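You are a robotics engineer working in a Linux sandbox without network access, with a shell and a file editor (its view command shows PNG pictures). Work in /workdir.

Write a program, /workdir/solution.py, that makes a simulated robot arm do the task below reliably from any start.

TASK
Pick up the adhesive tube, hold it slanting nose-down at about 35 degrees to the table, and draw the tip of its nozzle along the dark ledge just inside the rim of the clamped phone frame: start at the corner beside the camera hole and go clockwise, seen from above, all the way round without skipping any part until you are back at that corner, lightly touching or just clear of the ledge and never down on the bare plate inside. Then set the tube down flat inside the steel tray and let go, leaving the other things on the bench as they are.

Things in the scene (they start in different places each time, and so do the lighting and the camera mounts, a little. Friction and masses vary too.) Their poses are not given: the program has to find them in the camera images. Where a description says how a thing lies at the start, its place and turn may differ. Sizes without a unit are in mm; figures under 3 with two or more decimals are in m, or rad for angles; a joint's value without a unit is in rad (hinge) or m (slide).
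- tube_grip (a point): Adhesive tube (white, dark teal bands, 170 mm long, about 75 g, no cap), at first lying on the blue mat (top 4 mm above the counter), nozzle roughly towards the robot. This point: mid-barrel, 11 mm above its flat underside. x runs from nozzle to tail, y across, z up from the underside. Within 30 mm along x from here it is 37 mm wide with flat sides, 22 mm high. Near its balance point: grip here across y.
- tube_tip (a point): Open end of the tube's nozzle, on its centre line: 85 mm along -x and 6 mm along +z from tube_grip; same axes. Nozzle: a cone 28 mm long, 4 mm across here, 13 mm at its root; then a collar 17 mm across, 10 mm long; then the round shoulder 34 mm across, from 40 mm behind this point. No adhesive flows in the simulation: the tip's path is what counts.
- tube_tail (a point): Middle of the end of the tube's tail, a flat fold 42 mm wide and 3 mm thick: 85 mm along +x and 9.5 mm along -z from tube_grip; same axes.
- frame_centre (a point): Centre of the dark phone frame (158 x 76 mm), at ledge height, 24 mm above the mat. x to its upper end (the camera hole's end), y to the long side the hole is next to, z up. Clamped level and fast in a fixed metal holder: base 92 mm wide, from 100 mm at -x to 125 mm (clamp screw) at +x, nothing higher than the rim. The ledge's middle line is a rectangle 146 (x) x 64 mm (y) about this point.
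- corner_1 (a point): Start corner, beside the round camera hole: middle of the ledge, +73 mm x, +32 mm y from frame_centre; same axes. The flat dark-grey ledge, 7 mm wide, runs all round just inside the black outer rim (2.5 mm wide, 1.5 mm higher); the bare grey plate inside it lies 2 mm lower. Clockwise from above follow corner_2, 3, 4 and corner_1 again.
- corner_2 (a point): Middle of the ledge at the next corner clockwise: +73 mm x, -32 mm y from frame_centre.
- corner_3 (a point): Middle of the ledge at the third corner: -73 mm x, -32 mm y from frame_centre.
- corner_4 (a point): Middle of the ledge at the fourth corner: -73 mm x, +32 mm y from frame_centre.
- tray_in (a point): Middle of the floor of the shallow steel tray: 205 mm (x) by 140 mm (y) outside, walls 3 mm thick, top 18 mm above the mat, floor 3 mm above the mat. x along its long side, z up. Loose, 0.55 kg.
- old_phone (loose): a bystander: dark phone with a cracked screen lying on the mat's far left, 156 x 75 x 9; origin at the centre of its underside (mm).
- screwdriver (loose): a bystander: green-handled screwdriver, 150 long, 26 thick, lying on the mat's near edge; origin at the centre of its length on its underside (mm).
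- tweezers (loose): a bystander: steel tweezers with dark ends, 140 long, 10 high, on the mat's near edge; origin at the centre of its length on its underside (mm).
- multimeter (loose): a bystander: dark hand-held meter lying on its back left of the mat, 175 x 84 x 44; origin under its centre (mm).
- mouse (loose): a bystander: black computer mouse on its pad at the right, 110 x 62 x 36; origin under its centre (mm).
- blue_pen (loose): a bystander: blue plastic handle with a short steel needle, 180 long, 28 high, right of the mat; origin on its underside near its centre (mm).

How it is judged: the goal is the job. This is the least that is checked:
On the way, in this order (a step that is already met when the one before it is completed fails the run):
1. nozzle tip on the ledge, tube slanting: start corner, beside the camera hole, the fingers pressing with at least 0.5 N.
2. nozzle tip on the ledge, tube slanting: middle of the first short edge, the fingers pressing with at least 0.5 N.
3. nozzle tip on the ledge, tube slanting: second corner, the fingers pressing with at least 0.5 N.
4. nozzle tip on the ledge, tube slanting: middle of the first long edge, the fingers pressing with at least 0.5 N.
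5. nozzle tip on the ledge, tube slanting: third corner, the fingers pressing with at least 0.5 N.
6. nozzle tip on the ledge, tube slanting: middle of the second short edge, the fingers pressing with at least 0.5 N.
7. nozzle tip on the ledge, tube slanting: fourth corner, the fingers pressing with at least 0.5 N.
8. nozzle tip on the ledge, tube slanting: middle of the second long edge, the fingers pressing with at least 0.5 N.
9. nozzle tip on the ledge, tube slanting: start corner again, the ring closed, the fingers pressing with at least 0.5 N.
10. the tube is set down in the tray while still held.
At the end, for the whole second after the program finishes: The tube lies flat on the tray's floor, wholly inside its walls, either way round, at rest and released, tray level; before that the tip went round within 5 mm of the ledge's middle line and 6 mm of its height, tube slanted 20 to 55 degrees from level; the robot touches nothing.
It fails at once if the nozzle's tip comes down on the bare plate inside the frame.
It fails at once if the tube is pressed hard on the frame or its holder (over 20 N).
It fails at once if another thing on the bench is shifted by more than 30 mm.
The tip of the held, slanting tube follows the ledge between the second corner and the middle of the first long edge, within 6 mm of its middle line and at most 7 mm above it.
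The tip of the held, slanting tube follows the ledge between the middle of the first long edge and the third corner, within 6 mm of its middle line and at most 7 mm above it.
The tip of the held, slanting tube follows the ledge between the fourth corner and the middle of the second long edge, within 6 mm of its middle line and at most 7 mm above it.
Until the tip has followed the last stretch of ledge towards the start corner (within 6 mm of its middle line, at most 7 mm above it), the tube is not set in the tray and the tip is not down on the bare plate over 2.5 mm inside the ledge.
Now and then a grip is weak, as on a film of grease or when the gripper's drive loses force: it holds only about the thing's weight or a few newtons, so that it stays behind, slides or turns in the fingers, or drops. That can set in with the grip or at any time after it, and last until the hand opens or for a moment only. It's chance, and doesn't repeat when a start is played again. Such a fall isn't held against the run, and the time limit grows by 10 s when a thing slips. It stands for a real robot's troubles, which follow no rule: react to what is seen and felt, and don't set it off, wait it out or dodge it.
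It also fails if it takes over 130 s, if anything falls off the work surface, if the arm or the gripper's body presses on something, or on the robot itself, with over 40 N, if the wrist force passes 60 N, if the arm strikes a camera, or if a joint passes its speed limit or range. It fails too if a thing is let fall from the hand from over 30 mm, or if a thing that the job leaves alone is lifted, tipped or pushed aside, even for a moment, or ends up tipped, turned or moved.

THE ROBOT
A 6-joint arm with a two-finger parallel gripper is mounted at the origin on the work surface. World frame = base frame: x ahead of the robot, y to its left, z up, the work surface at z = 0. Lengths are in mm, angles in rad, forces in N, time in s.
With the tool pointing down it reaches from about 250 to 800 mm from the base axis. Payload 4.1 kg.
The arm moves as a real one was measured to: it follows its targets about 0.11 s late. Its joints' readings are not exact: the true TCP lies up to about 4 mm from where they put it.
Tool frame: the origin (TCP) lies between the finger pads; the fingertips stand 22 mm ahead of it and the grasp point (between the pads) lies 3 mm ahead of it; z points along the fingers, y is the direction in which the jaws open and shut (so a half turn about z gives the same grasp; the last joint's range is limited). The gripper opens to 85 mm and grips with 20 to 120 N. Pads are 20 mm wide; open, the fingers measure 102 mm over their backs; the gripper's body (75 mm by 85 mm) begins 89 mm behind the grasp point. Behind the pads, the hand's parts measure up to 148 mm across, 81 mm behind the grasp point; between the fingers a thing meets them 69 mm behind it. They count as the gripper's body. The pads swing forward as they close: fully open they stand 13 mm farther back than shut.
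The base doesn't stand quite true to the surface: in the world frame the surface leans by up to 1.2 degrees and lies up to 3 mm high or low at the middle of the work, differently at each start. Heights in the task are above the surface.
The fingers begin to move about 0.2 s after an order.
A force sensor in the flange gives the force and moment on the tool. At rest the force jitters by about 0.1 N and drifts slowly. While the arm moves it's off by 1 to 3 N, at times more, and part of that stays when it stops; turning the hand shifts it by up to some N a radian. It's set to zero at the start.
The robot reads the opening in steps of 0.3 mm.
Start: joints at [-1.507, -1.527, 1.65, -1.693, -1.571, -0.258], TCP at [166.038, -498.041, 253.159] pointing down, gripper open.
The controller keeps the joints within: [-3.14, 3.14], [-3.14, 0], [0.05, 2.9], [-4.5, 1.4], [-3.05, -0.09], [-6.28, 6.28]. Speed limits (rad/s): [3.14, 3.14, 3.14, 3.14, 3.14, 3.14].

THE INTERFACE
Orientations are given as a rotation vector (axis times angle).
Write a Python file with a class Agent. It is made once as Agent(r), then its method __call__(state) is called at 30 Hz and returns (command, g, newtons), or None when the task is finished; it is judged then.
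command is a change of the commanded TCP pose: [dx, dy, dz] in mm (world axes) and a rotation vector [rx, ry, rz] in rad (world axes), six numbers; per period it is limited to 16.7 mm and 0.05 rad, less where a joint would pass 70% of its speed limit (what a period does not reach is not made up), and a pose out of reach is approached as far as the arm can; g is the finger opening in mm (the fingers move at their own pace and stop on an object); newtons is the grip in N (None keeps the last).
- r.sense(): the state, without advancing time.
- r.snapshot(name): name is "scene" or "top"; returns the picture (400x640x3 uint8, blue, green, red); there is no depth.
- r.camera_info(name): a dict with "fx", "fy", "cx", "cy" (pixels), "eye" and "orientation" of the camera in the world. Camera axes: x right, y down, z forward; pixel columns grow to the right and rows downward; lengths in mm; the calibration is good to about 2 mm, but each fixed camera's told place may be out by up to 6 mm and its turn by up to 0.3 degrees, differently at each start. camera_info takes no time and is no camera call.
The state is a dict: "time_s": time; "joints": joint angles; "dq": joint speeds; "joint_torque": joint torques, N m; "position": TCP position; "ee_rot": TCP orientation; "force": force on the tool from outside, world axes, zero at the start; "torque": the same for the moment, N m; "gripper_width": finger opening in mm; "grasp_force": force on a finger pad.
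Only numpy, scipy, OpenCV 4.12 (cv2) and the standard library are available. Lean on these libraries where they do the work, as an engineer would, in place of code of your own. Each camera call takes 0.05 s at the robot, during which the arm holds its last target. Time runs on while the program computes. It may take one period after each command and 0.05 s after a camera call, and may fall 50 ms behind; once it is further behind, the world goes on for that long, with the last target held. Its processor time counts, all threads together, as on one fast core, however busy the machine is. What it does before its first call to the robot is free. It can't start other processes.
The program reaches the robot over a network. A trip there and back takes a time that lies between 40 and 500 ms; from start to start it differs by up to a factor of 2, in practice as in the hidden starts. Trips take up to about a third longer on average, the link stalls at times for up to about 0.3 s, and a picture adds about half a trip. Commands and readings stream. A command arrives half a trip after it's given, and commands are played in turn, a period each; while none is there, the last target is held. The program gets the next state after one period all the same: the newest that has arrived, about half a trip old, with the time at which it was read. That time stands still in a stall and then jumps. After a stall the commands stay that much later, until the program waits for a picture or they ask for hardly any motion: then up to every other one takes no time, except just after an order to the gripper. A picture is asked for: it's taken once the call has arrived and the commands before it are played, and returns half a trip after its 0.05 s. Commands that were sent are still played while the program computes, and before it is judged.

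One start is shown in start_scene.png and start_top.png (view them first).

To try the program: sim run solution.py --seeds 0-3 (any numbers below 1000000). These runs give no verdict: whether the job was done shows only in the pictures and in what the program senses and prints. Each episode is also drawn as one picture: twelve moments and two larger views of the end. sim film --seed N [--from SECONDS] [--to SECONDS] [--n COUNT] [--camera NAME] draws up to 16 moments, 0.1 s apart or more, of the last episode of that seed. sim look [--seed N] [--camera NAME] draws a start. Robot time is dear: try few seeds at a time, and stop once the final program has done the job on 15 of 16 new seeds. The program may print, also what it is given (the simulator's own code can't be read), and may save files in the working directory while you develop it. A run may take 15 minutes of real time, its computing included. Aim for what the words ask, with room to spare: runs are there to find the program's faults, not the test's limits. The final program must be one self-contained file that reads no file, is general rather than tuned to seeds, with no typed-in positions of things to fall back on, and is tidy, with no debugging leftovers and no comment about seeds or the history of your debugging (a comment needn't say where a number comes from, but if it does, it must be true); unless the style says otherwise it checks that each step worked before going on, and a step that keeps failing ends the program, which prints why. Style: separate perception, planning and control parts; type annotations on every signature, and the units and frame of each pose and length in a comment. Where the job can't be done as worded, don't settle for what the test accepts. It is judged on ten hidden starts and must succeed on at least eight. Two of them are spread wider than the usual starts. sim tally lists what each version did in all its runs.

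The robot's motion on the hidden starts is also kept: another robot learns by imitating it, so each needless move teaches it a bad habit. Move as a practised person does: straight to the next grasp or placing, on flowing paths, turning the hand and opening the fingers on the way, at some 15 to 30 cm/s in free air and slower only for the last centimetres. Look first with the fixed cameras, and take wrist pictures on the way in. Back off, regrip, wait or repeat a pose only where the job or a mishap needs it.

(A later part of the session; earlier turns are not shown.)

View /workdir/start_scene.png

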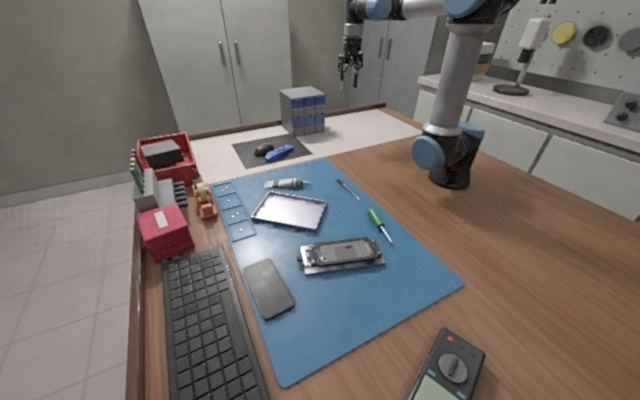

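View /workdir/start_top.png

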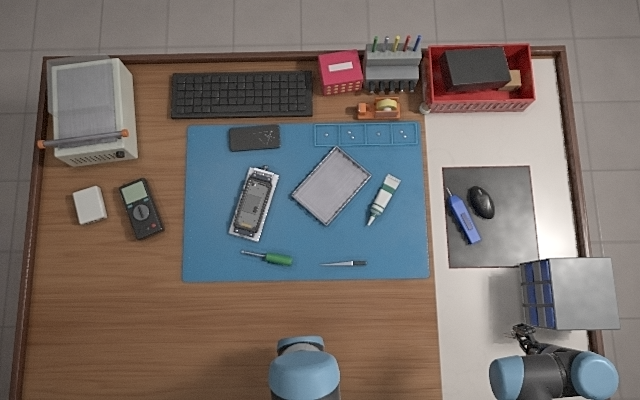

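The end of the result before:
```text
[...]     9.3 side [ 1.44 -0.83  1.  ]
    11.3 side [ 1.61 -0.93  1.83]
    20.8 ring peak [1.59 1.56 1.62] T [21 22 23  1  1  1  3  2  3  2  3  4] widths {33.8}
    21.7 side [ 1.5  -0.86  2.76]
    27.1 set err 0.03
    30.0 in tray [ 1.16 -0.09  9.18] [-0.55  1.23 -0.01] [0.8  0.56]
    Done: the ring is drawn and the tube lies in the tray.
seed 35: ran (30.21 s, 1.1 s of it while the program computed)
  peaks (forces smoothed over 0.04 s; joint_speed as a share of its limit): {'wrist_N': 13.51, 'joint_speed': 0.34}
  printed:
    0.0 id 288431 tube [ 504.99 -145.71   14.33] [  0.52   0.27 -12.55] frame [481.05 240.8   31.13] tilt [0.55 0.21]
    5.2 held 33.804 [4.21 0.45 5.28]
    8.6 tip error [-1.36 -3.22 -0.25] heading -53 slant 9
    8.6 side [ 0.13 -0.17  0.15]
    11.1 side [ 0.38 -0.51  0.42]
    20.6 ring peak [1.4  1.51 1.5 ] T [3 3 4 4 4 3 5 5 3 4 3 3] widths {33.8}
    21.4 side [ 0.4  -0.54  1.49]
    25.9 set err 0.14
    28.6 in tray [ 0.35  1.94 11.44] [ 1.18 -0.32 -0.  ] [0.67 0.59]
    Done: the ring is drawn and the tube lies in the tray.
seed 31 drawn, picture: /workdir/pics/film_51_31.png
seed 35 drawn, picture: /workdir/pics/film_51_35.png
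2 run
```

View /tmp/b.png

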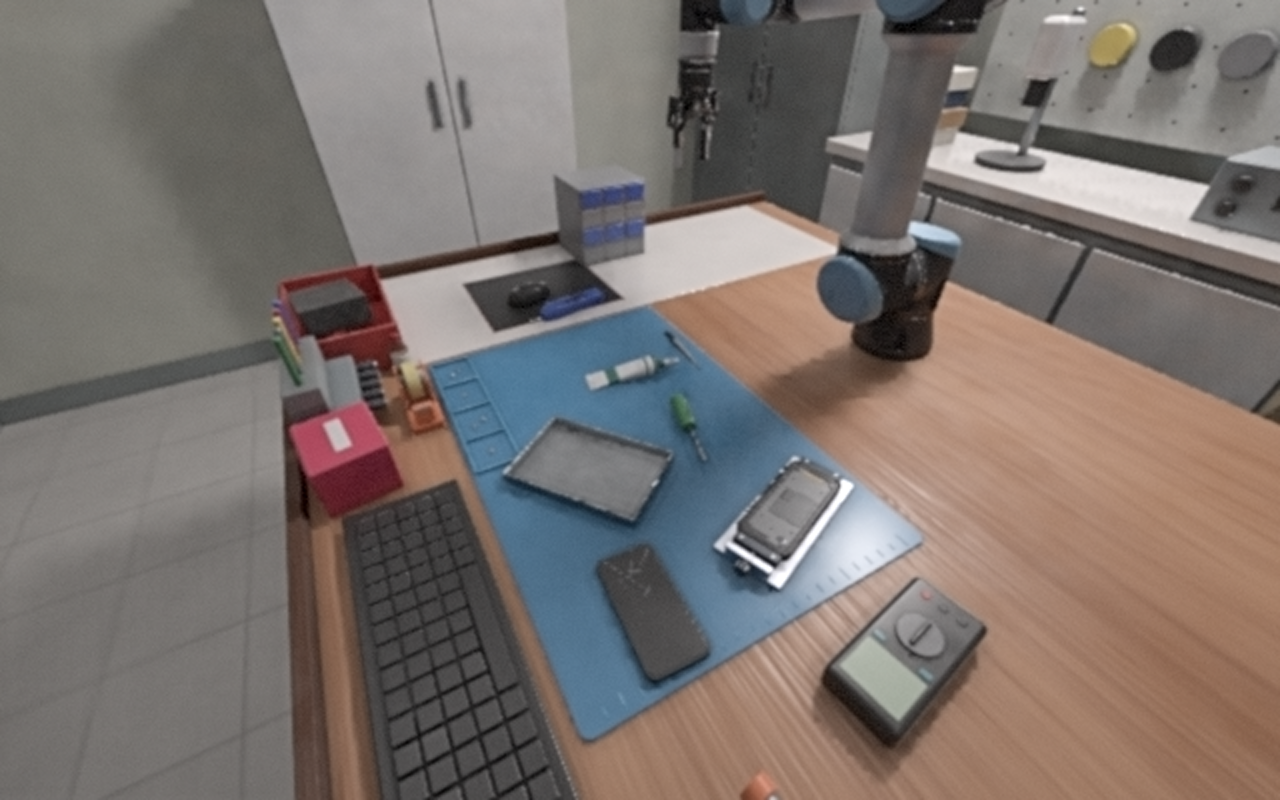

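```bash
cd /workdir && cat dev/replay.py; ls -t data/*.pkl | head -12
```

```text
import sys; sys.path.insert(0,'/workdir')
from solution import *
import solution as S, pickle, inspect
np.set_printoptions(suppress=True,precision=2,linewidth=190)
src=inspect.getsource(S.compare).replace("    behind =","    DBG.append((window,keep,seen,error))\n    behind =").replace('def compare','def compare_dbg'); S.DBG=DBG=[]; exec(src,S.__dict__)
def load(i):
    d=pickle.load(open(f'/workdir/data/run_{i}.pkl','rb')); d['bench']=Bench(d['infos'],{n:p for n,p,_ in d['pics'][:2]}); return d
def look(d,k):
    tag,pics,h,tg=d['looks'][k]; st=pics[-1][2]; hand=Pose(turn(st['ee_rot']),st['position'])
    return tag,d['bench'].views({n:p for n,p,_ in pics},hand,st['gripper_width']),hand,None if h is None else Hold(Pose(h[0],h[1]),UPRIGHT,h[2])
def panel(v,pose):
    DBG.clear(); S.compare_dbg(TUBE_MESH,pose,v,0)
    if not DBG: return np.zeros((10,10,3))
    w,keep,seen,err=DBG[0]; a=v.image[w].copy(); b=a*0; b[keep]=(seen-err).T; e=a*0; e[keep]=128+3*err.T
    return np.hstack([a,b,e])
def show(ims,f,name,cols):
    h=max(i.shape[0] for i in ims); w=max(i.shape[1] for i in ims)
    ims=[np.pad(i,((0,h-i.shape[0]),(0,w-i.shape[1]),(0,0))) for i in ims]
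    while len(ims)%cols: ims.append(ims[0]*0)
    cv2.imwrite(name,cv2.resize(np.vstack([np.hstack(ims[i:i+cols]) for i in range(0,len(ims),cols)]),None,fx=f,fy=f,interpolation=cv2.INTER_NEAREST).clip(0,255).astype(np.uint8))
if __name__=='__main__':
    o=[]
    for i in sys.argv[1:]:
        d=load(i); tag,V,hand,hold=look(d,0); ex=hold.tube_at(hand); p=locate_held_tube(V,ex) or ex
        print(i,'settled',[(st['position']-d['looks'][0][3][1]) for _,_,st in d['looks'][0][1]],p(TIP)-ex(TIP))
        o+=[panel(v,p) for v in V]
        if len(d['looks'])>1:
            tag,V,hand,hold=look(d,1); o.append(panel(V[-1],hold.tube_at(hand)) if hold else o[0]*0)
        else: o.append(o[0]*0)
    show(o,3,'/tmp/a.png',3)
data/run_288431.pkl
data/run_240221.pkl
data/run_289060.pkl
data/run_250414.pkl
data/run_292218.pkl
data/run_287251.pkl
data/run_273472.pkl
data/run_298734.pkl
data/run_273192.pkl
data/run_249777.pkl
data/run_308626.pkl
data/run_261446.pkl
```

```bash
cd /workdir/dev && cat > t5.py <<'E'
from replay import *
o=[]
for i,ks in ((288431,(1,2)),(240221,(1,2)),(289060,(-3,-2))):
    d=load(i)
    for k in ks:
        tag,V,hand,hold=look(d,k); ex=hold.tube_at(hand)
        n=fit(NOSE_MESH,ex,V,(5,0,5,0,0,0),(1.5,.8)+FINE)
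        f=fit(TUBE_MESH,n.pose,V,(5,0,5,0,.05,0),(1.5,.8)+FINE)
        ch=ex.inverse()@f.pose
        print(i,tag,'rep-target',hand.pos-d['looks'][k][3][1],'nose',n.pose(TIP)-ex(TIP),'full tip',f.pose(TIP)-ex(TIP),'grip',f.pose.pos-ex.pos,'pitch deg',np.degrees(rotvec_of(ch.rot))[1].round(2),f.match)
        o.append(panel(V[-1],f.pose))
show(o,4,'/tmp/a.png',2)
E
OPENBLAS_NUM_THREADS=1 python3 t5.py
```

View /tmp/a.png

```text
288431 show rep-target [-0.05 -0.02 -0.09] nose [ 0.38 -0.51  0.42] full tip [-0.4   0.55  1.63] grip [ 0.41 -0.56 -0.75] pitch deg 1.85 [0.58]
288431 ring rep-target [-0.06 -0.   -0.1 ] nose [ 0.4  -0.54  1.49] full tip [-0.24  0.33  1.82] grip [ 0.58 -0.78 -0.57] pitch deg 1.86 [0.61]
240221 show rep-target [-0.04 -0.   -0.1 ] nose [ 1.61 -0.93  1.83] full tip [ 1.31 -0.75  1.74] grip [ 1.08 -0.62  2.17] pitch deg -0.34 [0.68]
240221 ring rep-target [-0.14 -0.05 -0.08] nose [ 1.5  -0.86  2.76] full tip [ 0.6  -0.34  3.05] grip [ 0.95 -0.55  2.37] pitch deg 0.53 [0.65]
289060 show rep-target [-0.05  0.   -0.08] nose [ 0.67 -0.36  1.05] full tip [ 0.76 -0.4   1.08] grip [ 0.2  -0.11  2.12] pitch deg -0.82 [0.69]
289060 ring rep-target [-0.14 -0.05 -0.07] nose [ 0.41 -0.22  1.96] full tip [ 0.32 -0.17  2.42] grip [ 0.34 -0.18  2.39] pitch deg 0.02 [0.72]
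```

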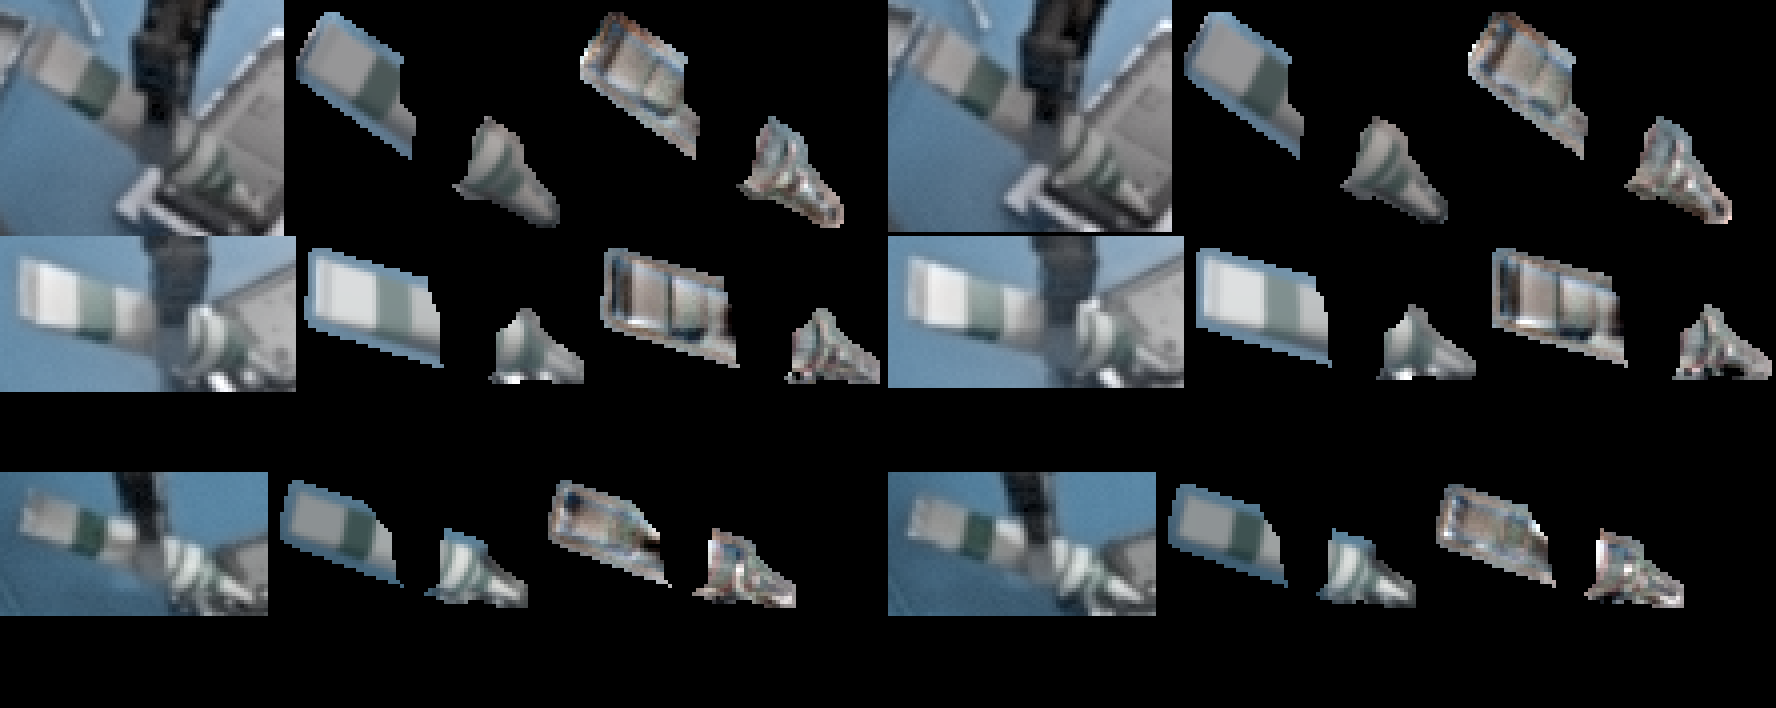

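```bash
cd /workdir && sim run solution.py --seeds 100-103
```

```text
seed 100: ran (31.46 s, 0.49 s of it while the program computed)
  peaks (forces smoothed over 0.04 s; joint_speed as a share of its limit): {'wrist_N': 13.6, 'joint_speed': 0.3}
  printed:
    Done: the ring is drawn and the tube lies in the tray.
seed 101: ran (49.39 s, 1.45 s of it while the program computed)
  peaks (forces smoothed over 0.04 s; joint_speed as a share of its limit): {'wrist_N': 15.9, 'joint_speed': 0.29}
  printed:
    Trying again: the grip has gone weak.
    Done: the ring is drawn and the tube lies in the tray.
seed 102: ran (30.34 s, 0.47 s of it while the program computed)
  peaks (forces smoothed over 0.04 s; joint_speed as a share of its limit): {'wrist_N': 14.97, 'joint_speed': 0.23}
  printed:
    Done: the ring is drawn and the tube lies in the tray.
seed 103: ran (33.19 s, 0.5 s of it while the program computed)
  peaks (forces smoothed over 0.04 s; joint_speed as a share of its limit): {'wrist_N': 15.67, 'joint_speed': 0.29}
  printed:
    Done: the ring is drawn and the tube lies in the tray.
seed 100 drawn, picture: /workdir/pics/film_55_100.png
seed 101 drawn, picture: /workdir/pics/film_55_101.png
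seed 102 drawn, picture: /workdir/pics/film_55_102.png
seed 103 drawn, picture: /workdir/pics/film_55_103.png
4 run
```

View /workdir/pics/film_55_101.png

```bash
cd /workdir && sim film --seed 101 --from 10 --to 28 --n 16 --camera scene
```

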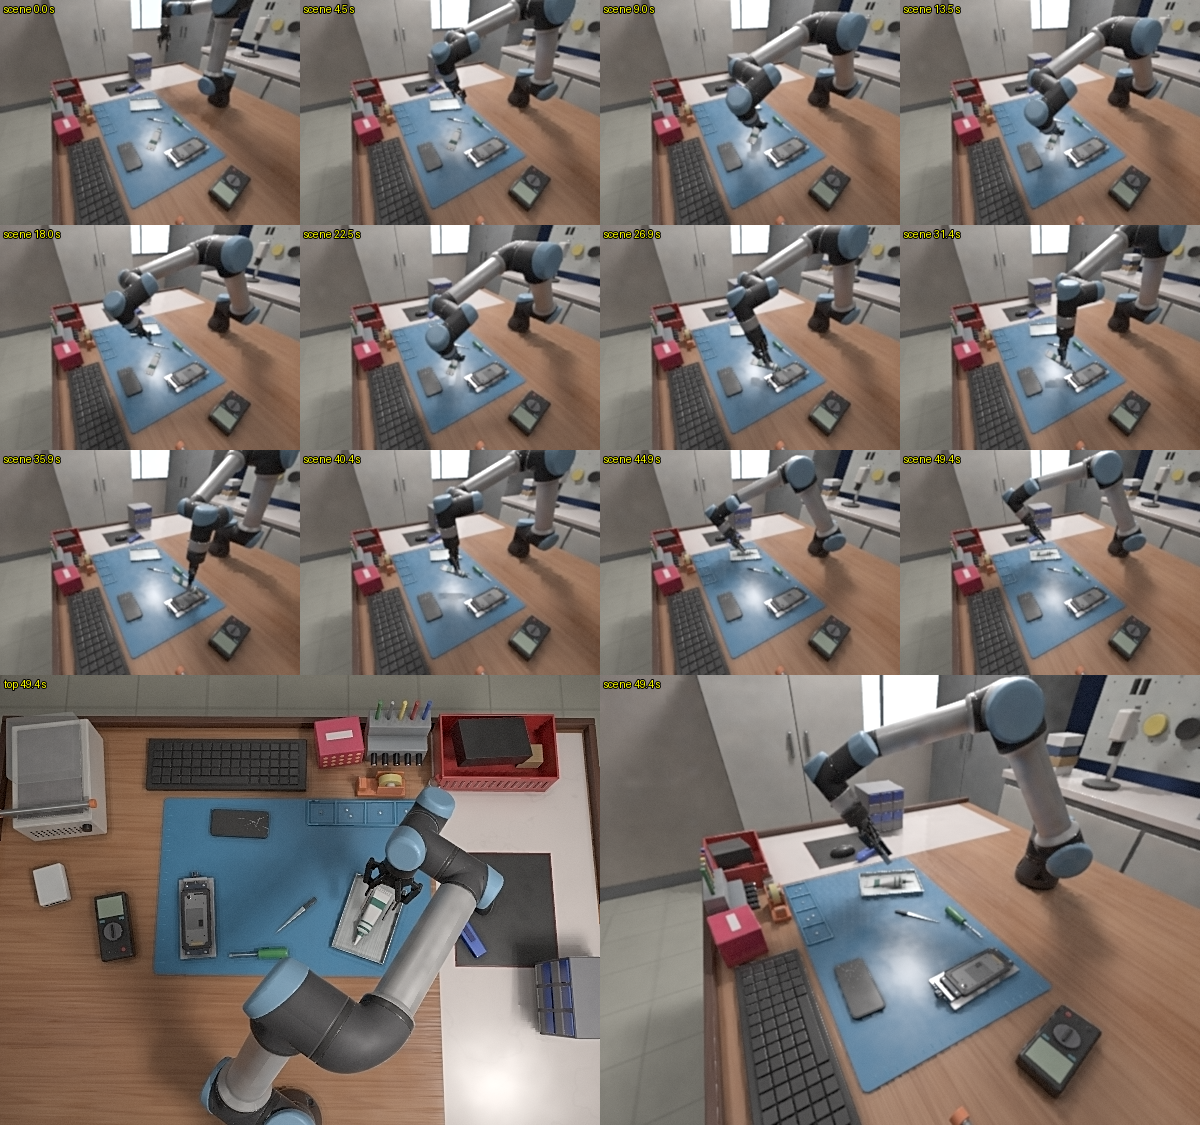

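```text
picture: /workdir/pics/part_1_101.png
```

View /workdir/pics/part_1_101.png

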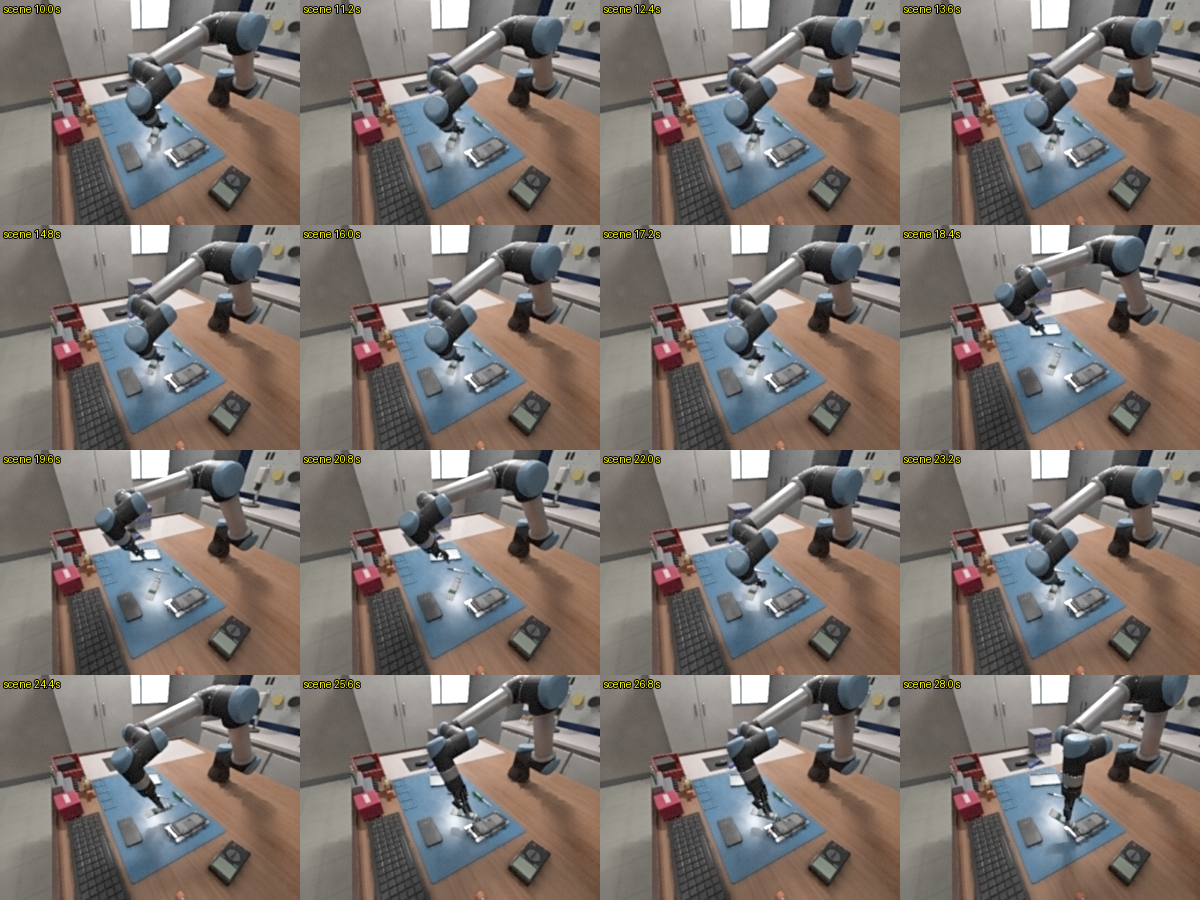

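```bash
cd /workdir && sim run solution.py --seeds 104-109
```

```text
seed 104: ran (31.91 s, 0.46 s of it while the program computed)
  peaks (forces smoothed over 0.04 s; joint_speed as a share of its limit): {'wrist_N': 13.21, 'joint_speed': 0.23}
  printed:
    Done: the ring is drawn and the tube lies in the tray.
seed 105: ran (43.53 s, 1.19 s of it while the program computed)
  peaks (forces smoothed over 0.04 s; joint_speed as a share of its limit): {'wrist_N': 14.16, 'joint_speed': 0.29}
  printed:
    Trying again: the tube has slid in the fingers.
    Done: the ring is drawn and the tube lies in the tray.
seed 106: ran (46.8 s, 1.32 s of it while the program computed)
  peaks (forces smoothed over 0.04 s; joint_speed as a share of its limit): {'wrist_N': 14.28, 'joint_speed': 0.37}
  printed:
    Trying again: the tube has slid in the fingers.
    Done: the ring is drawn and the tube lies in the tray.
seed 107: ran (31.17 s, 0.53 s of it while the program computed)
  peaks (forces smoothed over 0.04 s; joint_speed as a share of its limit): {'wrist_N': 14.38, 'joint_speed': 0.34}
  printed:
    Done: the ring is drawn and the tube lies in the tray.
seed 108: ran (32.86 s, 0.45 s of it while the program computed)
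  peaks (forces smoothed over 0.04 s; joint_speed as a share of its limit): {'wrist_N': 13.95, 'joint_speed': 0.31}
  printed:
    Done: the ring is drawn and the tube lies in the tray.
seed 109: ran (29.27 s, 0.48 s of it while the program computed)
  peaks (forces smoothed over 0.04 s; joint_speed as a share of its limit): {'wrist_N': 11.55, 'joint_speed': 0.35}
  printed:
    Done: the ring is drawn and the tube lies in the tray.
seed 104 drawn, picture: /workdir/pics/film_61_104.png
seed 105 drawn, picture: /workdir/pics/film_61_105.png
seed 106 drawn, picture: /workdir/pics/film_61_106.png
seed 107 drawn, picture: /workdir/pics/film_61_107.png
seed 108 drawn, picture: /workdir/pics/film_61_108.png
seed 109 drawn, picture: /workdir/pics/film_61_109.png
6 run
```

```bash
cd /workdir && sim film --seed 105 --from 4.5 --to 13.5 --n 16 --camera scene; sim film --seed 106 --from 4.5 --to 16.5 --n 16 --camera scene; sim tally | tail -3
```

```text
picture: /workdir/pics/part_2_105.png
picture: /workdir/pics/part_3_106.png
version 10, dev/gap.py: 6 runs, on seeds 22,25-26,28-30; peak wrist force 10 N, highest fall 0 mm, largest shift of a thing to be left alone 0 mm
version 11, dev/logged.py: 2 runs, on seeds 31,35; peak wrist force 17 N, highest fall 0 mm, largest shift of a thing to be left alone 0 mm
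version 12, solution.py as it stands: 10 runs, on seeds 100-109; peak wrist force 16 N, highest fall 0 mm, largest shift of a thing to be left alone 0 mm
```

View /workdir/pics/part_2_105.png

View /workdir/pics/part_3_106.png

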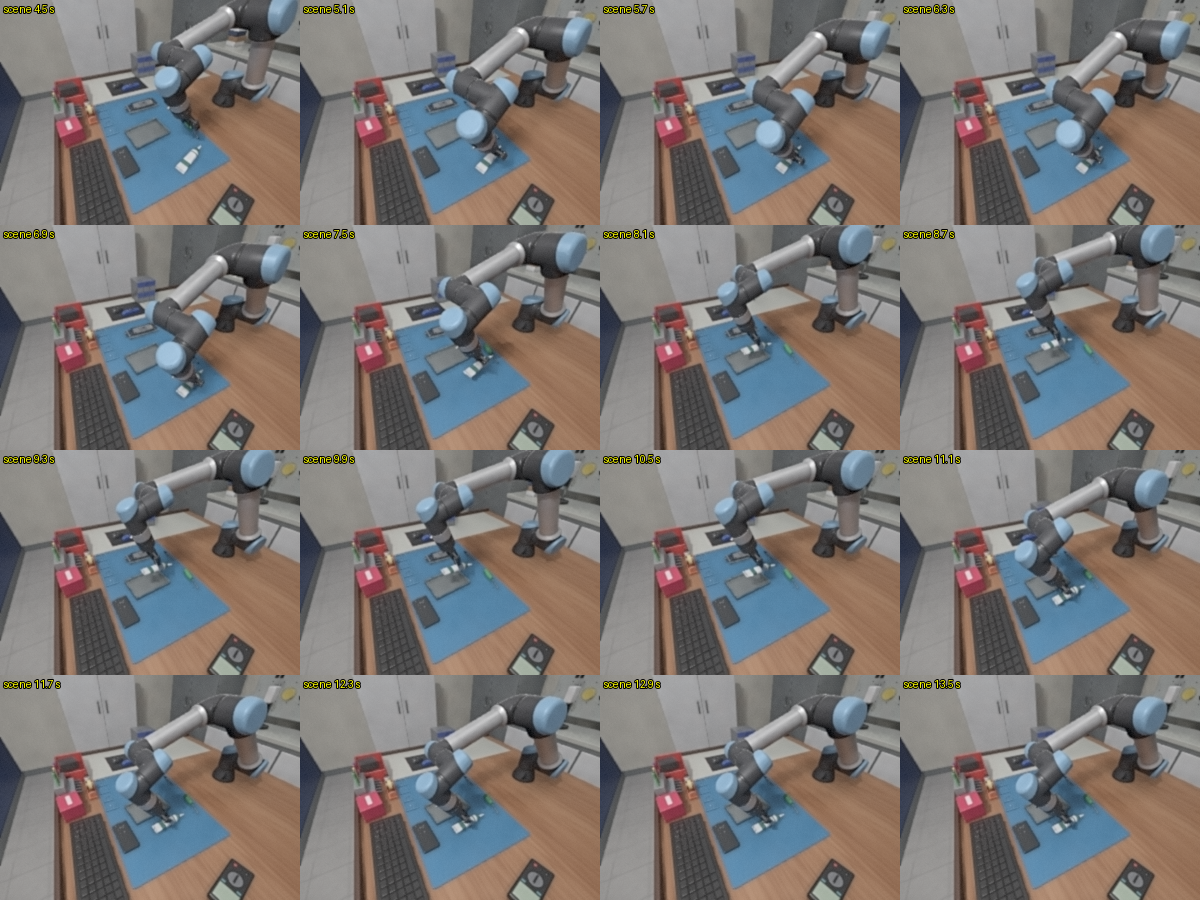

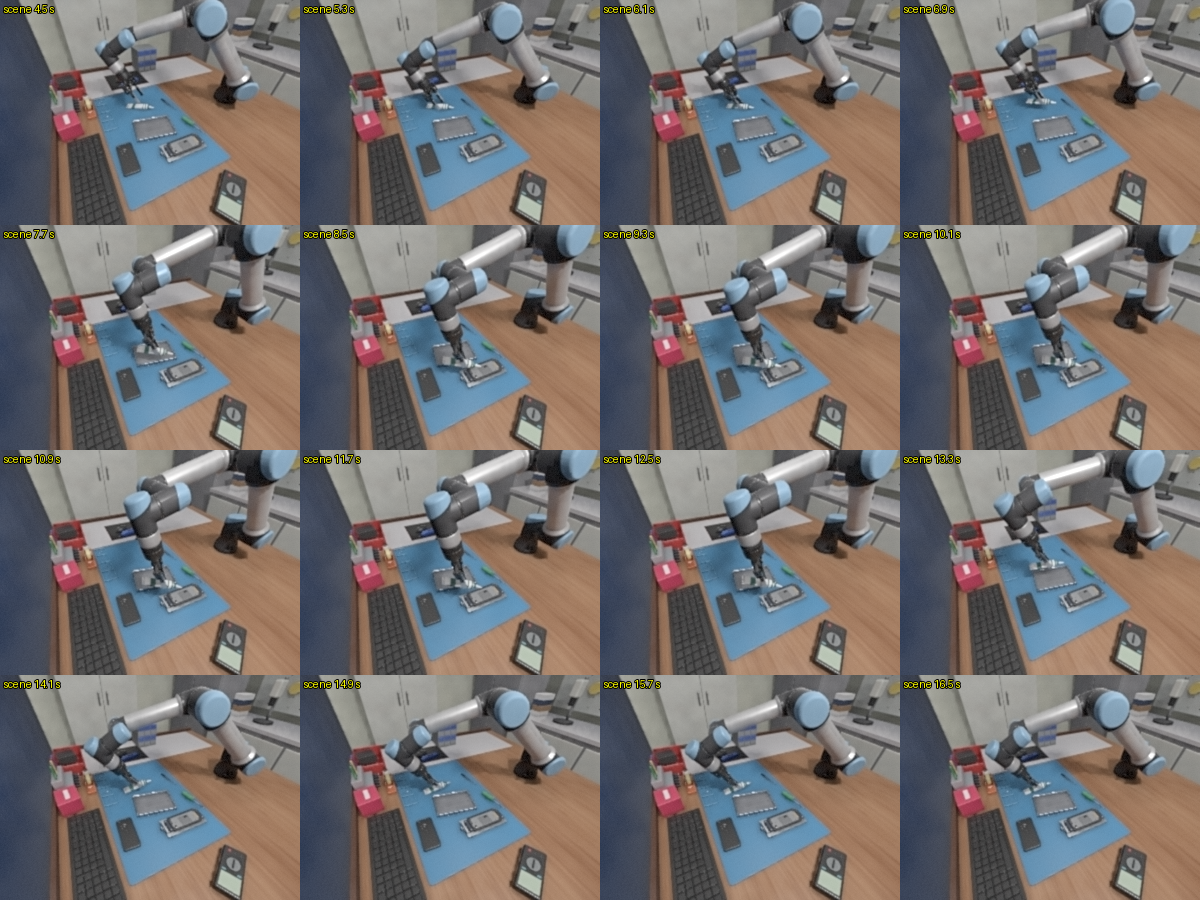

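```bash
cd /workdir && python3 - <<'E'
import pickle,glob,os,itertools
for f in sorted(glob.glob('data/run_*.pkl'),key=os.path.getmtime)[-32:]:
    L=pickle.load(open(f,'rb'))['log']
    out=[]
    for k,g in itertools.groupby(L,key=lambda l:l[0] in('show','ring')):
        if k:
            g=list(g); out.append([(w,len(list(x))) for w,x in itertools.groupby(round(l[1]['gripper_width'],1) for l in g)][:9])
    print(f,out)
E
sim run dev/logged.py --seeds 105,106
```

```text
data/run_275415.pkl [[(33.8, 49)], [(33.8, 288)]]
data/run_281436.pkl [[(33.8, 54)], [(33.8, 289)]]
data/run_253091.pkl [[(33.8, 69)]]
data/run_263734.pkl [[(33.8, 59)]]
data/run_267900.pkl [[(33.8, 71)]]
data/run_275563.pkl [[(33.8, 7), (36.3, 1), (36.6, 2)], [(33.8, 55)]]
data/run_314079.pkl [[(33.8, 54)], [(33.8, 288)]]
data/run_287330.pkl [[(33.5, 44)], [(33.5, 289)]]
data/run_258086.pkl [[(33.8, 4), (35.4, 1), (36.6, 3)], [(33.8, 6), (34.1, 1), (36.6, 2), (36.9, 1)], [(33.8, 67)], [(33.8, 288)]]
data/run_299420.pkl [[(33.8, 362)]]
data/run_253064.pkl [[(33.5, 359)]]
data/run_275243.pkl [[(33.8, 369)]]
data/run_259641.pkl [[(33.8, 5), (36.6, 4)], [(33.8, 373)]]
data/run_272767.pkl [[(34.1, 298), (35.4, 1), (38.8, 1), (39.4, 2)], [(33.8, 353)]]
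data/run_274585.pkl [[(33.8, 379)]]
data/run_253957.pkl [[(34.1, 365)]]
data/run_314906.pkl [[(34.1, 390)]]
data/run_272529.pkl [[(33.8, 49)], [(33.8, 357)]]
data/run_269915.pkl [[(33.8, 364)]]
data/run_261446.pkl [[(34.1, 423)]]
data/run_308626.pkl [[(33.8, 427)]]
data/run_249777.pkl [[(34.1, 368)]]
data/run_273192.pkl [[(34.1, 315)]]
data/run_298734.pkl [[(33.8, 377)]]
data/run_273472.pkl [[(33.8, 398)]]
data/run_287251.pkl [[(33.8, 400)]]
data/run_292218.pkl [[(33.8, 362)]]
data/run_250414.pkl [[(33.5, 440)]]
data/run_289060.pkl [[(34.1, 50), (33.2, 163), (33.8, 1), (35.7, 1), (37.9, 1), (39.4, 1)], [(34.1, 374)]]
data/run_240221.pkl [[(33.8, 385)]]
data/run_288431.pkl [[(33.8, 398)]]
seed 105: ran (30.42 s, 0.98 s of it while the program computed)
  peaks (forces smoothed over 0.04 s; joint_speed as a share of its limit): {'wrist_N': 13.99, 'joint_speed': 0.29}
  printed:
    0.0 id 276475 tube [515.57 274.69  18.24] [ 0.29  0.62 17.46] frame [ 536.44 -197.1    29.44] tilt [0.19 0.65]
    6.2 held 33.804 [ 0.64 -0.44  6.69]
    9.9 tip error [ 1.16  7.27 -2.46] heading -20 slant 23
    9.9 side [ 0.57 -0.21  0.24]
    12.2 side [ 1.   -0.36  1.23]
    21.8 ring peak [1.61 1.49 1.92] T [29 30  7  5  5  5  8  6  9 11 13 12] widths {33.8}
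    22.5 side [ 0.5  -0.18  2.43]
    26.3 set err 1.58
    28.8 in tray [-2.46 -2.67 10.88] [-2.26  1.17 -0.02] [0.69 0.84]
    Done: the ring is drawn and the tube lies in the tray.
seed 106: ran (30.42 s, 0.57 s of it while the program computed)
  peaks (forces smoothed over 0.04 s; joint_speed as a share of its limit): {'wrist_N': 15.81, 'joint_speed': 0.37}
  printed:
    0.0 id 246764 tube [ 574.91 -144.17   13.26] [  0.94  -0.22 -38.87] frame [508.07 218.    30.74] tilt [ 0.8  -0.51]
    5.7 held 33.804 [-0.4  -1.72  7.05]
    9.0 tip error [-0.78 -1.38  1.29] heading -28 slant 17
    9.0 side [ 0.38 -0.2   0.25]
    11.0 side [ 0.27 -0.15  0.51]
    20.6 ring peak [1.52 2.45 1.72] T [16 17 16  2  2  1  3  1  3  2  4  3] widths {33.8}
    21.4 side [ 0.16 -0.08  1.12]
    25.9 set err -0.20
    28.8 in tray [ 0.52  0.51 11.14] [ 1.36 -0.02 -0.  ] [0.73 0.79]
    Done: the ring is drawn and the tube lies in the tray.
seed 105 drawn, picture: /workdir/pics/film_63_105.png
seed 106 drawn, picture: /workdir/pics/film_63_106.png
2 run
```

```bash
cd /workdir && sim run solution.py --seeds 110-115; sim tally | tail -2
```

```text
seed 110: ran (28.3 s, 0.55 s of it while the program computed)
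  peaks (forces smoothed over 0.04 s; joint_speed as a share of its limit): {'wrist_N': 18.37, 'joint_speed': 0.46}
  printed:
    Done: the ring is drawn and the tube lies in the tray.
seed 111: ran (27.74 s, 0.47 s of it while the program computed)
  peaks (forces smoothed over 0.04 s; joint_speed as a share of its limit): {'wrist_N': 14.26, 'joint_speed': 0.39}
  printed:
    Done: the ring is drawn and the tube lies in the tray.
seed 112: ran (34.73 s, 1.02 s of it while the program computed)
  peaks (forces smoothed over 0.04 s; joint_speed as a share of its limit): {'wrist_N': 16.03, 'joint_speed': 0.33}
  printed:
    Trying again: the grip has gone weak.
    Not put down: the tube has left the fingers.
    Done: the ring is drawn and the tube lies in the tray.
seed 113: ran (47.46 s, 1.21 s of it while the program computed)
  peaks (forces smoothed over 0.04 s; joint_speed as a share of its limit): {'wrist_N': 18.57, 'joint_speed': 0.36}
  printed:
    Trying again: the tube has slid in the fingers.
    Done: the ring is drawn and the tube lies in the tray.
seed 114: ran (34.39 s, 0.5 s of it while the program computed)
  peaks (forces smoothed over 0.04 s; joint_speed as a share of its limit): {'wrist_N': 17.35, 'joint_speed': 0.28}
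  printed:
    Done: the ring is drawn and the tube lies in the tray.
seed 115: ran (30.59 s, 0.49 s of it while the program computed)
  peaks (forces smoothed over 0.04 s; joint_speed as a share of its limit): {'wrist_N': 19.78, 'joint_speed': 0.3}
  printed:
    Done: the ring is drawn and the tube lies in the tray.
seed 110 drawn, picture: /workdir/pics/film_69_110.png
seed 111 drawn, picture: /workdir/pics/film_69_111.png
seed 112 drawn, picture: /workdir/pics/film_69_112.png
seed 113 drawn, picture: /workdir/pics/film_69_113.png
seed 114 drawn, picture: /workdir/pics/film_69_114.png
seed 115 drawn, picture: /workdir/pics/film_69_115.png
6 run
version 11, dev/logged.py: 4 runs, on seeds 31,35,105-106; peak wrist force 17 N, highest fall 0 mm, largest shift of a thing to be left alone 0 mm
version 12, solution.py as it stands: 16 runs, on seeds 100-115; peak wrist force 20 N, highest fall 0 mm, largest shift of a thing to be left alone 0 mm
```

```bash
cd /workdir && python3 - <<'E'
import cv2,glob,numpy as np
T=[]
for s in range(100,116):
    f=[g for g in glob.glob(f'pics/film_*_{s}.png') if g.split('_')[1] in('55','61','69')][0]
    im=cv2.imread(f); a=im[770:1010,130:470]; b=im[830:1100,760:1100]
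    t=np.vstack([a,b]); cv2.putText(t,str(s),(4,20),0,.7,(0,255,255),2); T.append(t)
cv2.imwrite('/tmp/a.png',np.vstack([np.hstack(T[i:i+6]+[T[0]*0]*(6-len(T[i:i+6]))) for i in range(0,16,6)]))
E
sim film --seed 111 --from 10 --to 21 --n 12 --camera scene
```

View /tmp/a.png

```text
picture: /workdir/pics/part_4_111.png
```

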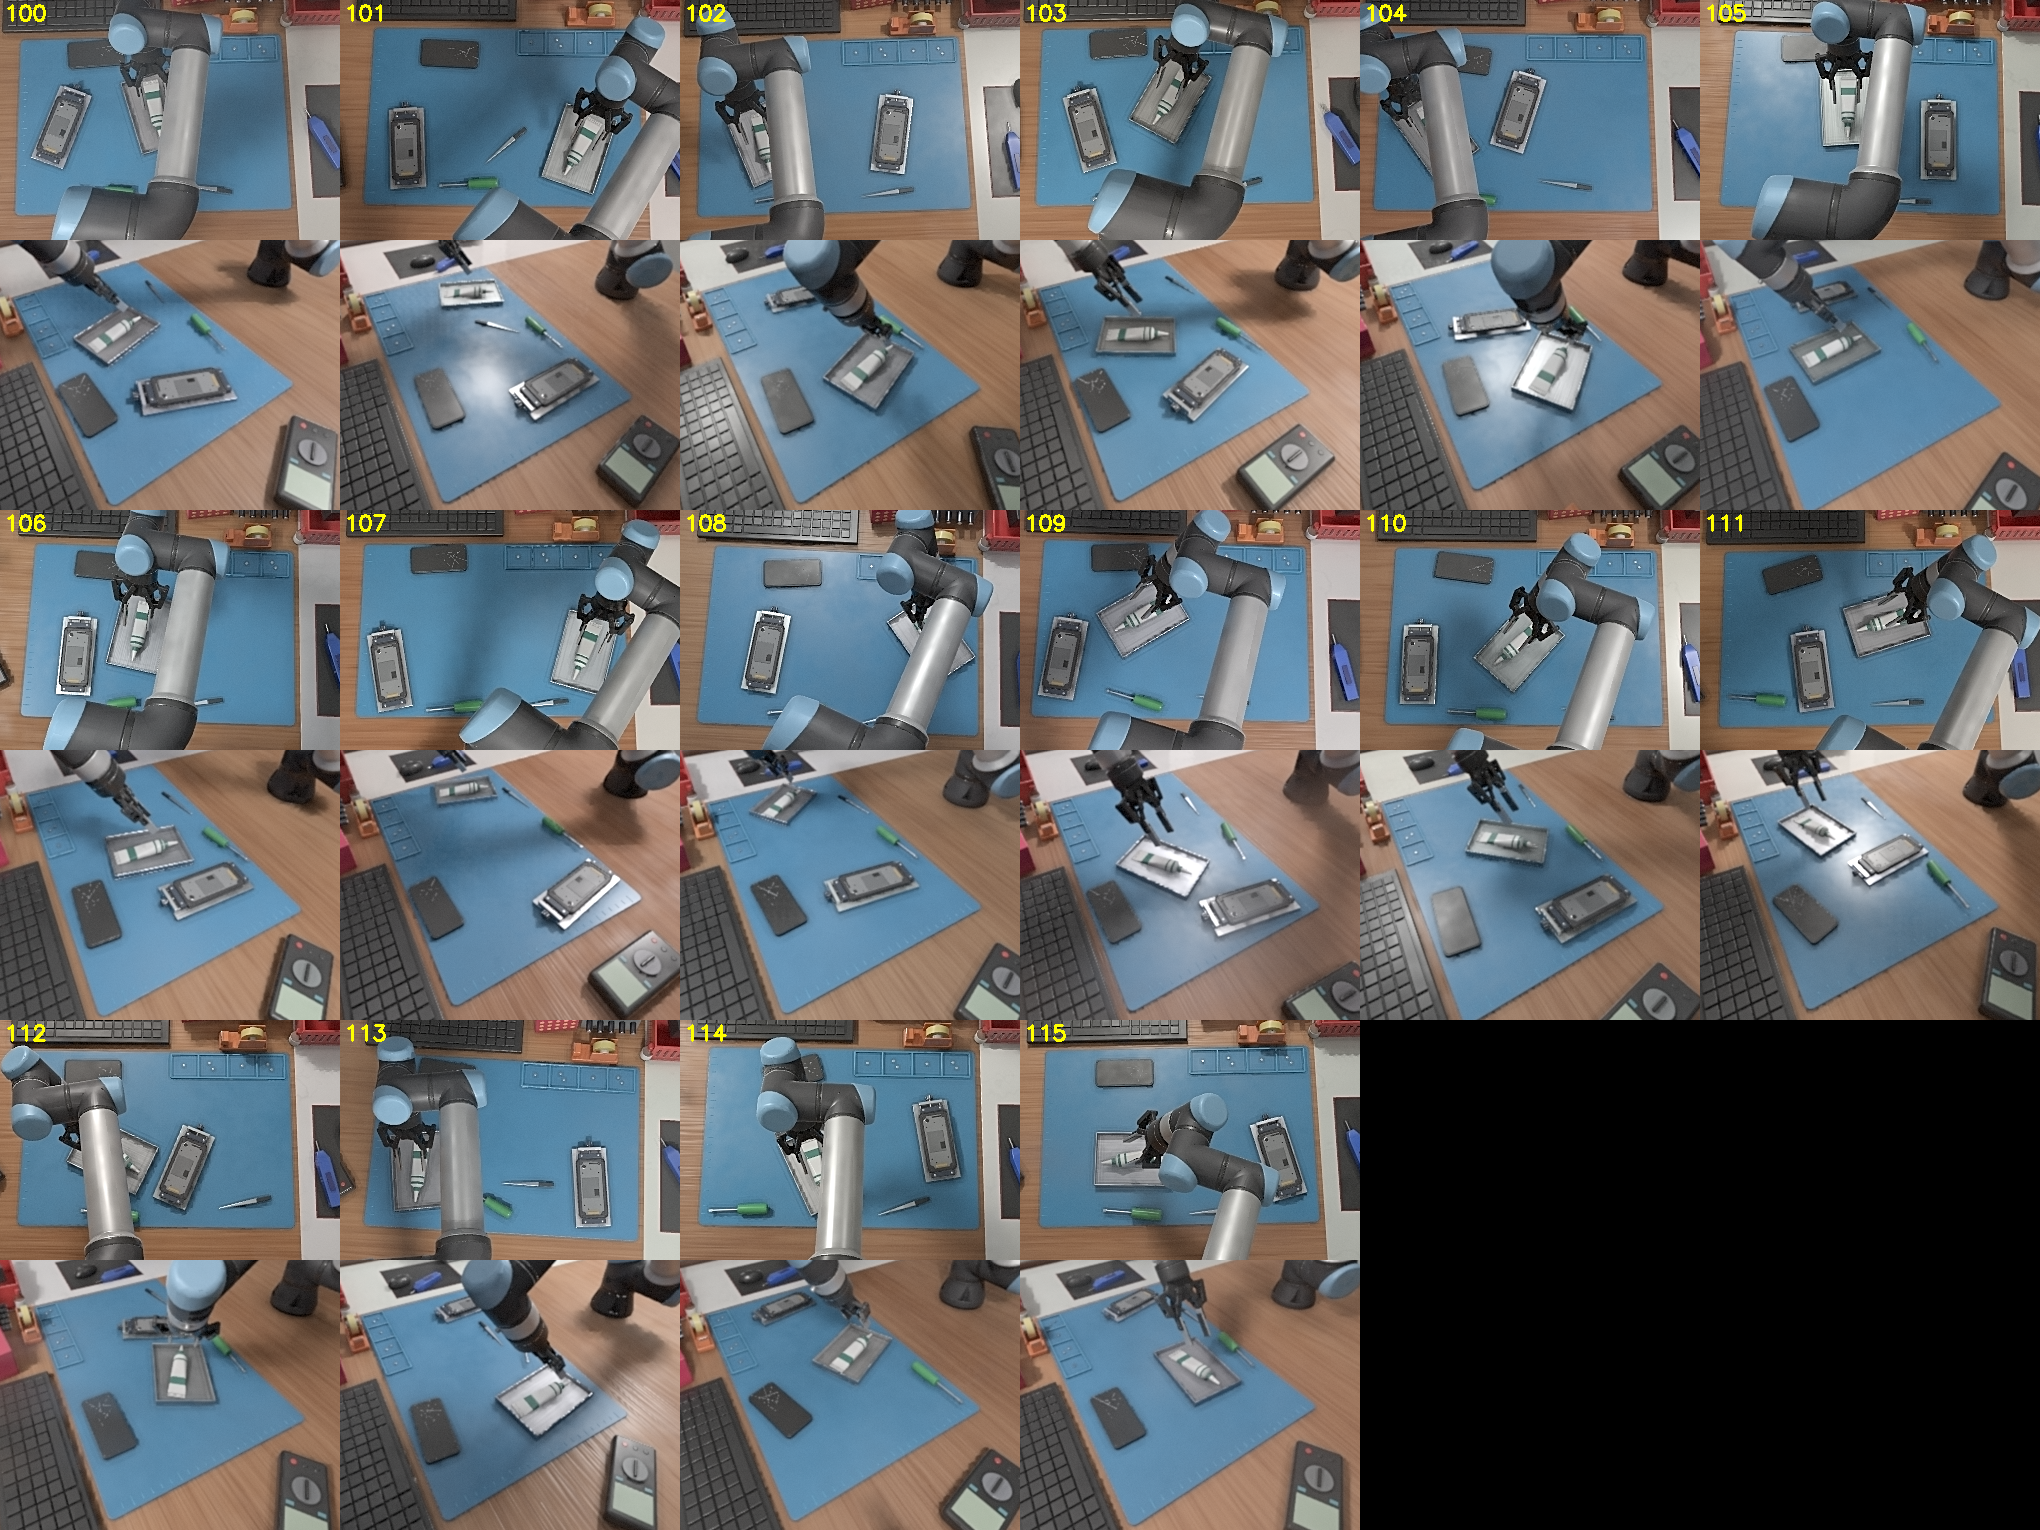

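View /workdir/pics/part_4_111.png

```bash
cd /workdir && grep -nE "open\(|pickle|seed|debug|imwrite|TODO" solution.py; grep -n "print(" solution.py; sim tally | tail -1
```

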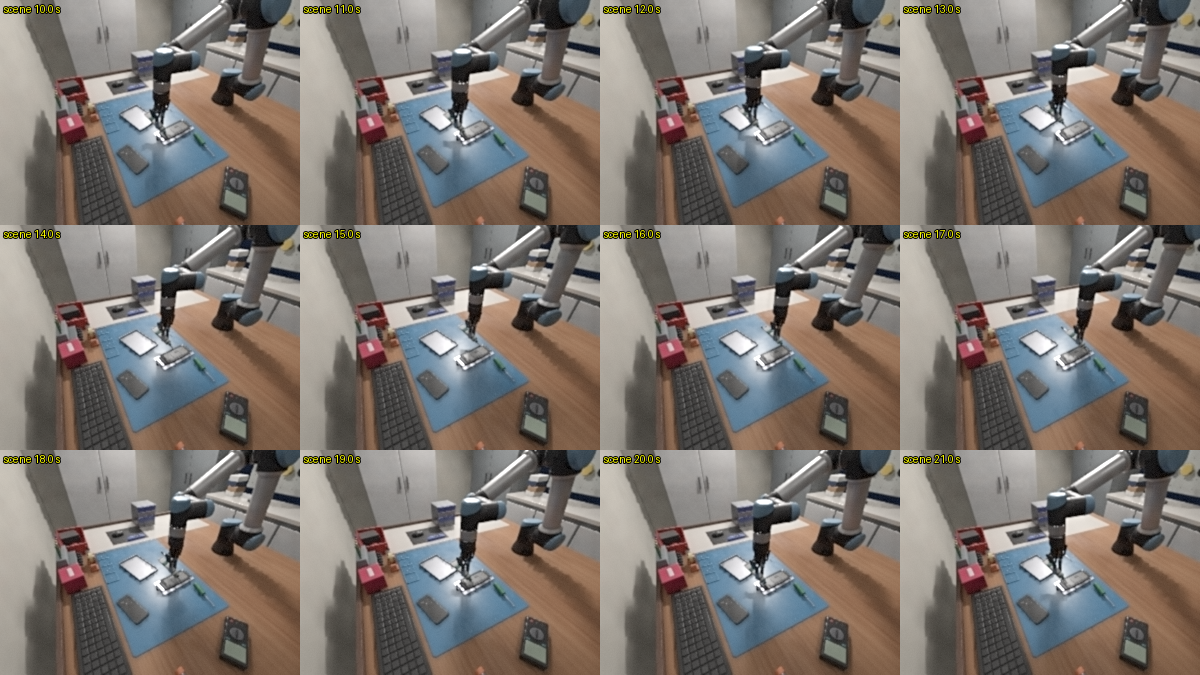

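```text
976:            print(f"Stopped: {failure}.")
992:                print(f"Trying again: {mishap}.")
997:                print("Done: the ring is drawn and the tube lies in the tray.")
999:            print("Trying again: the tube does not lie flat in the tray.")
1143:                print(f"Not put down: {mishap}.")
version 12, solution.py as it stands: 16 runs, on seeds 100-115; peak wrist force 20 N, highest fall 0 mm, largest shift of a thing to be left alone 0 mm
```

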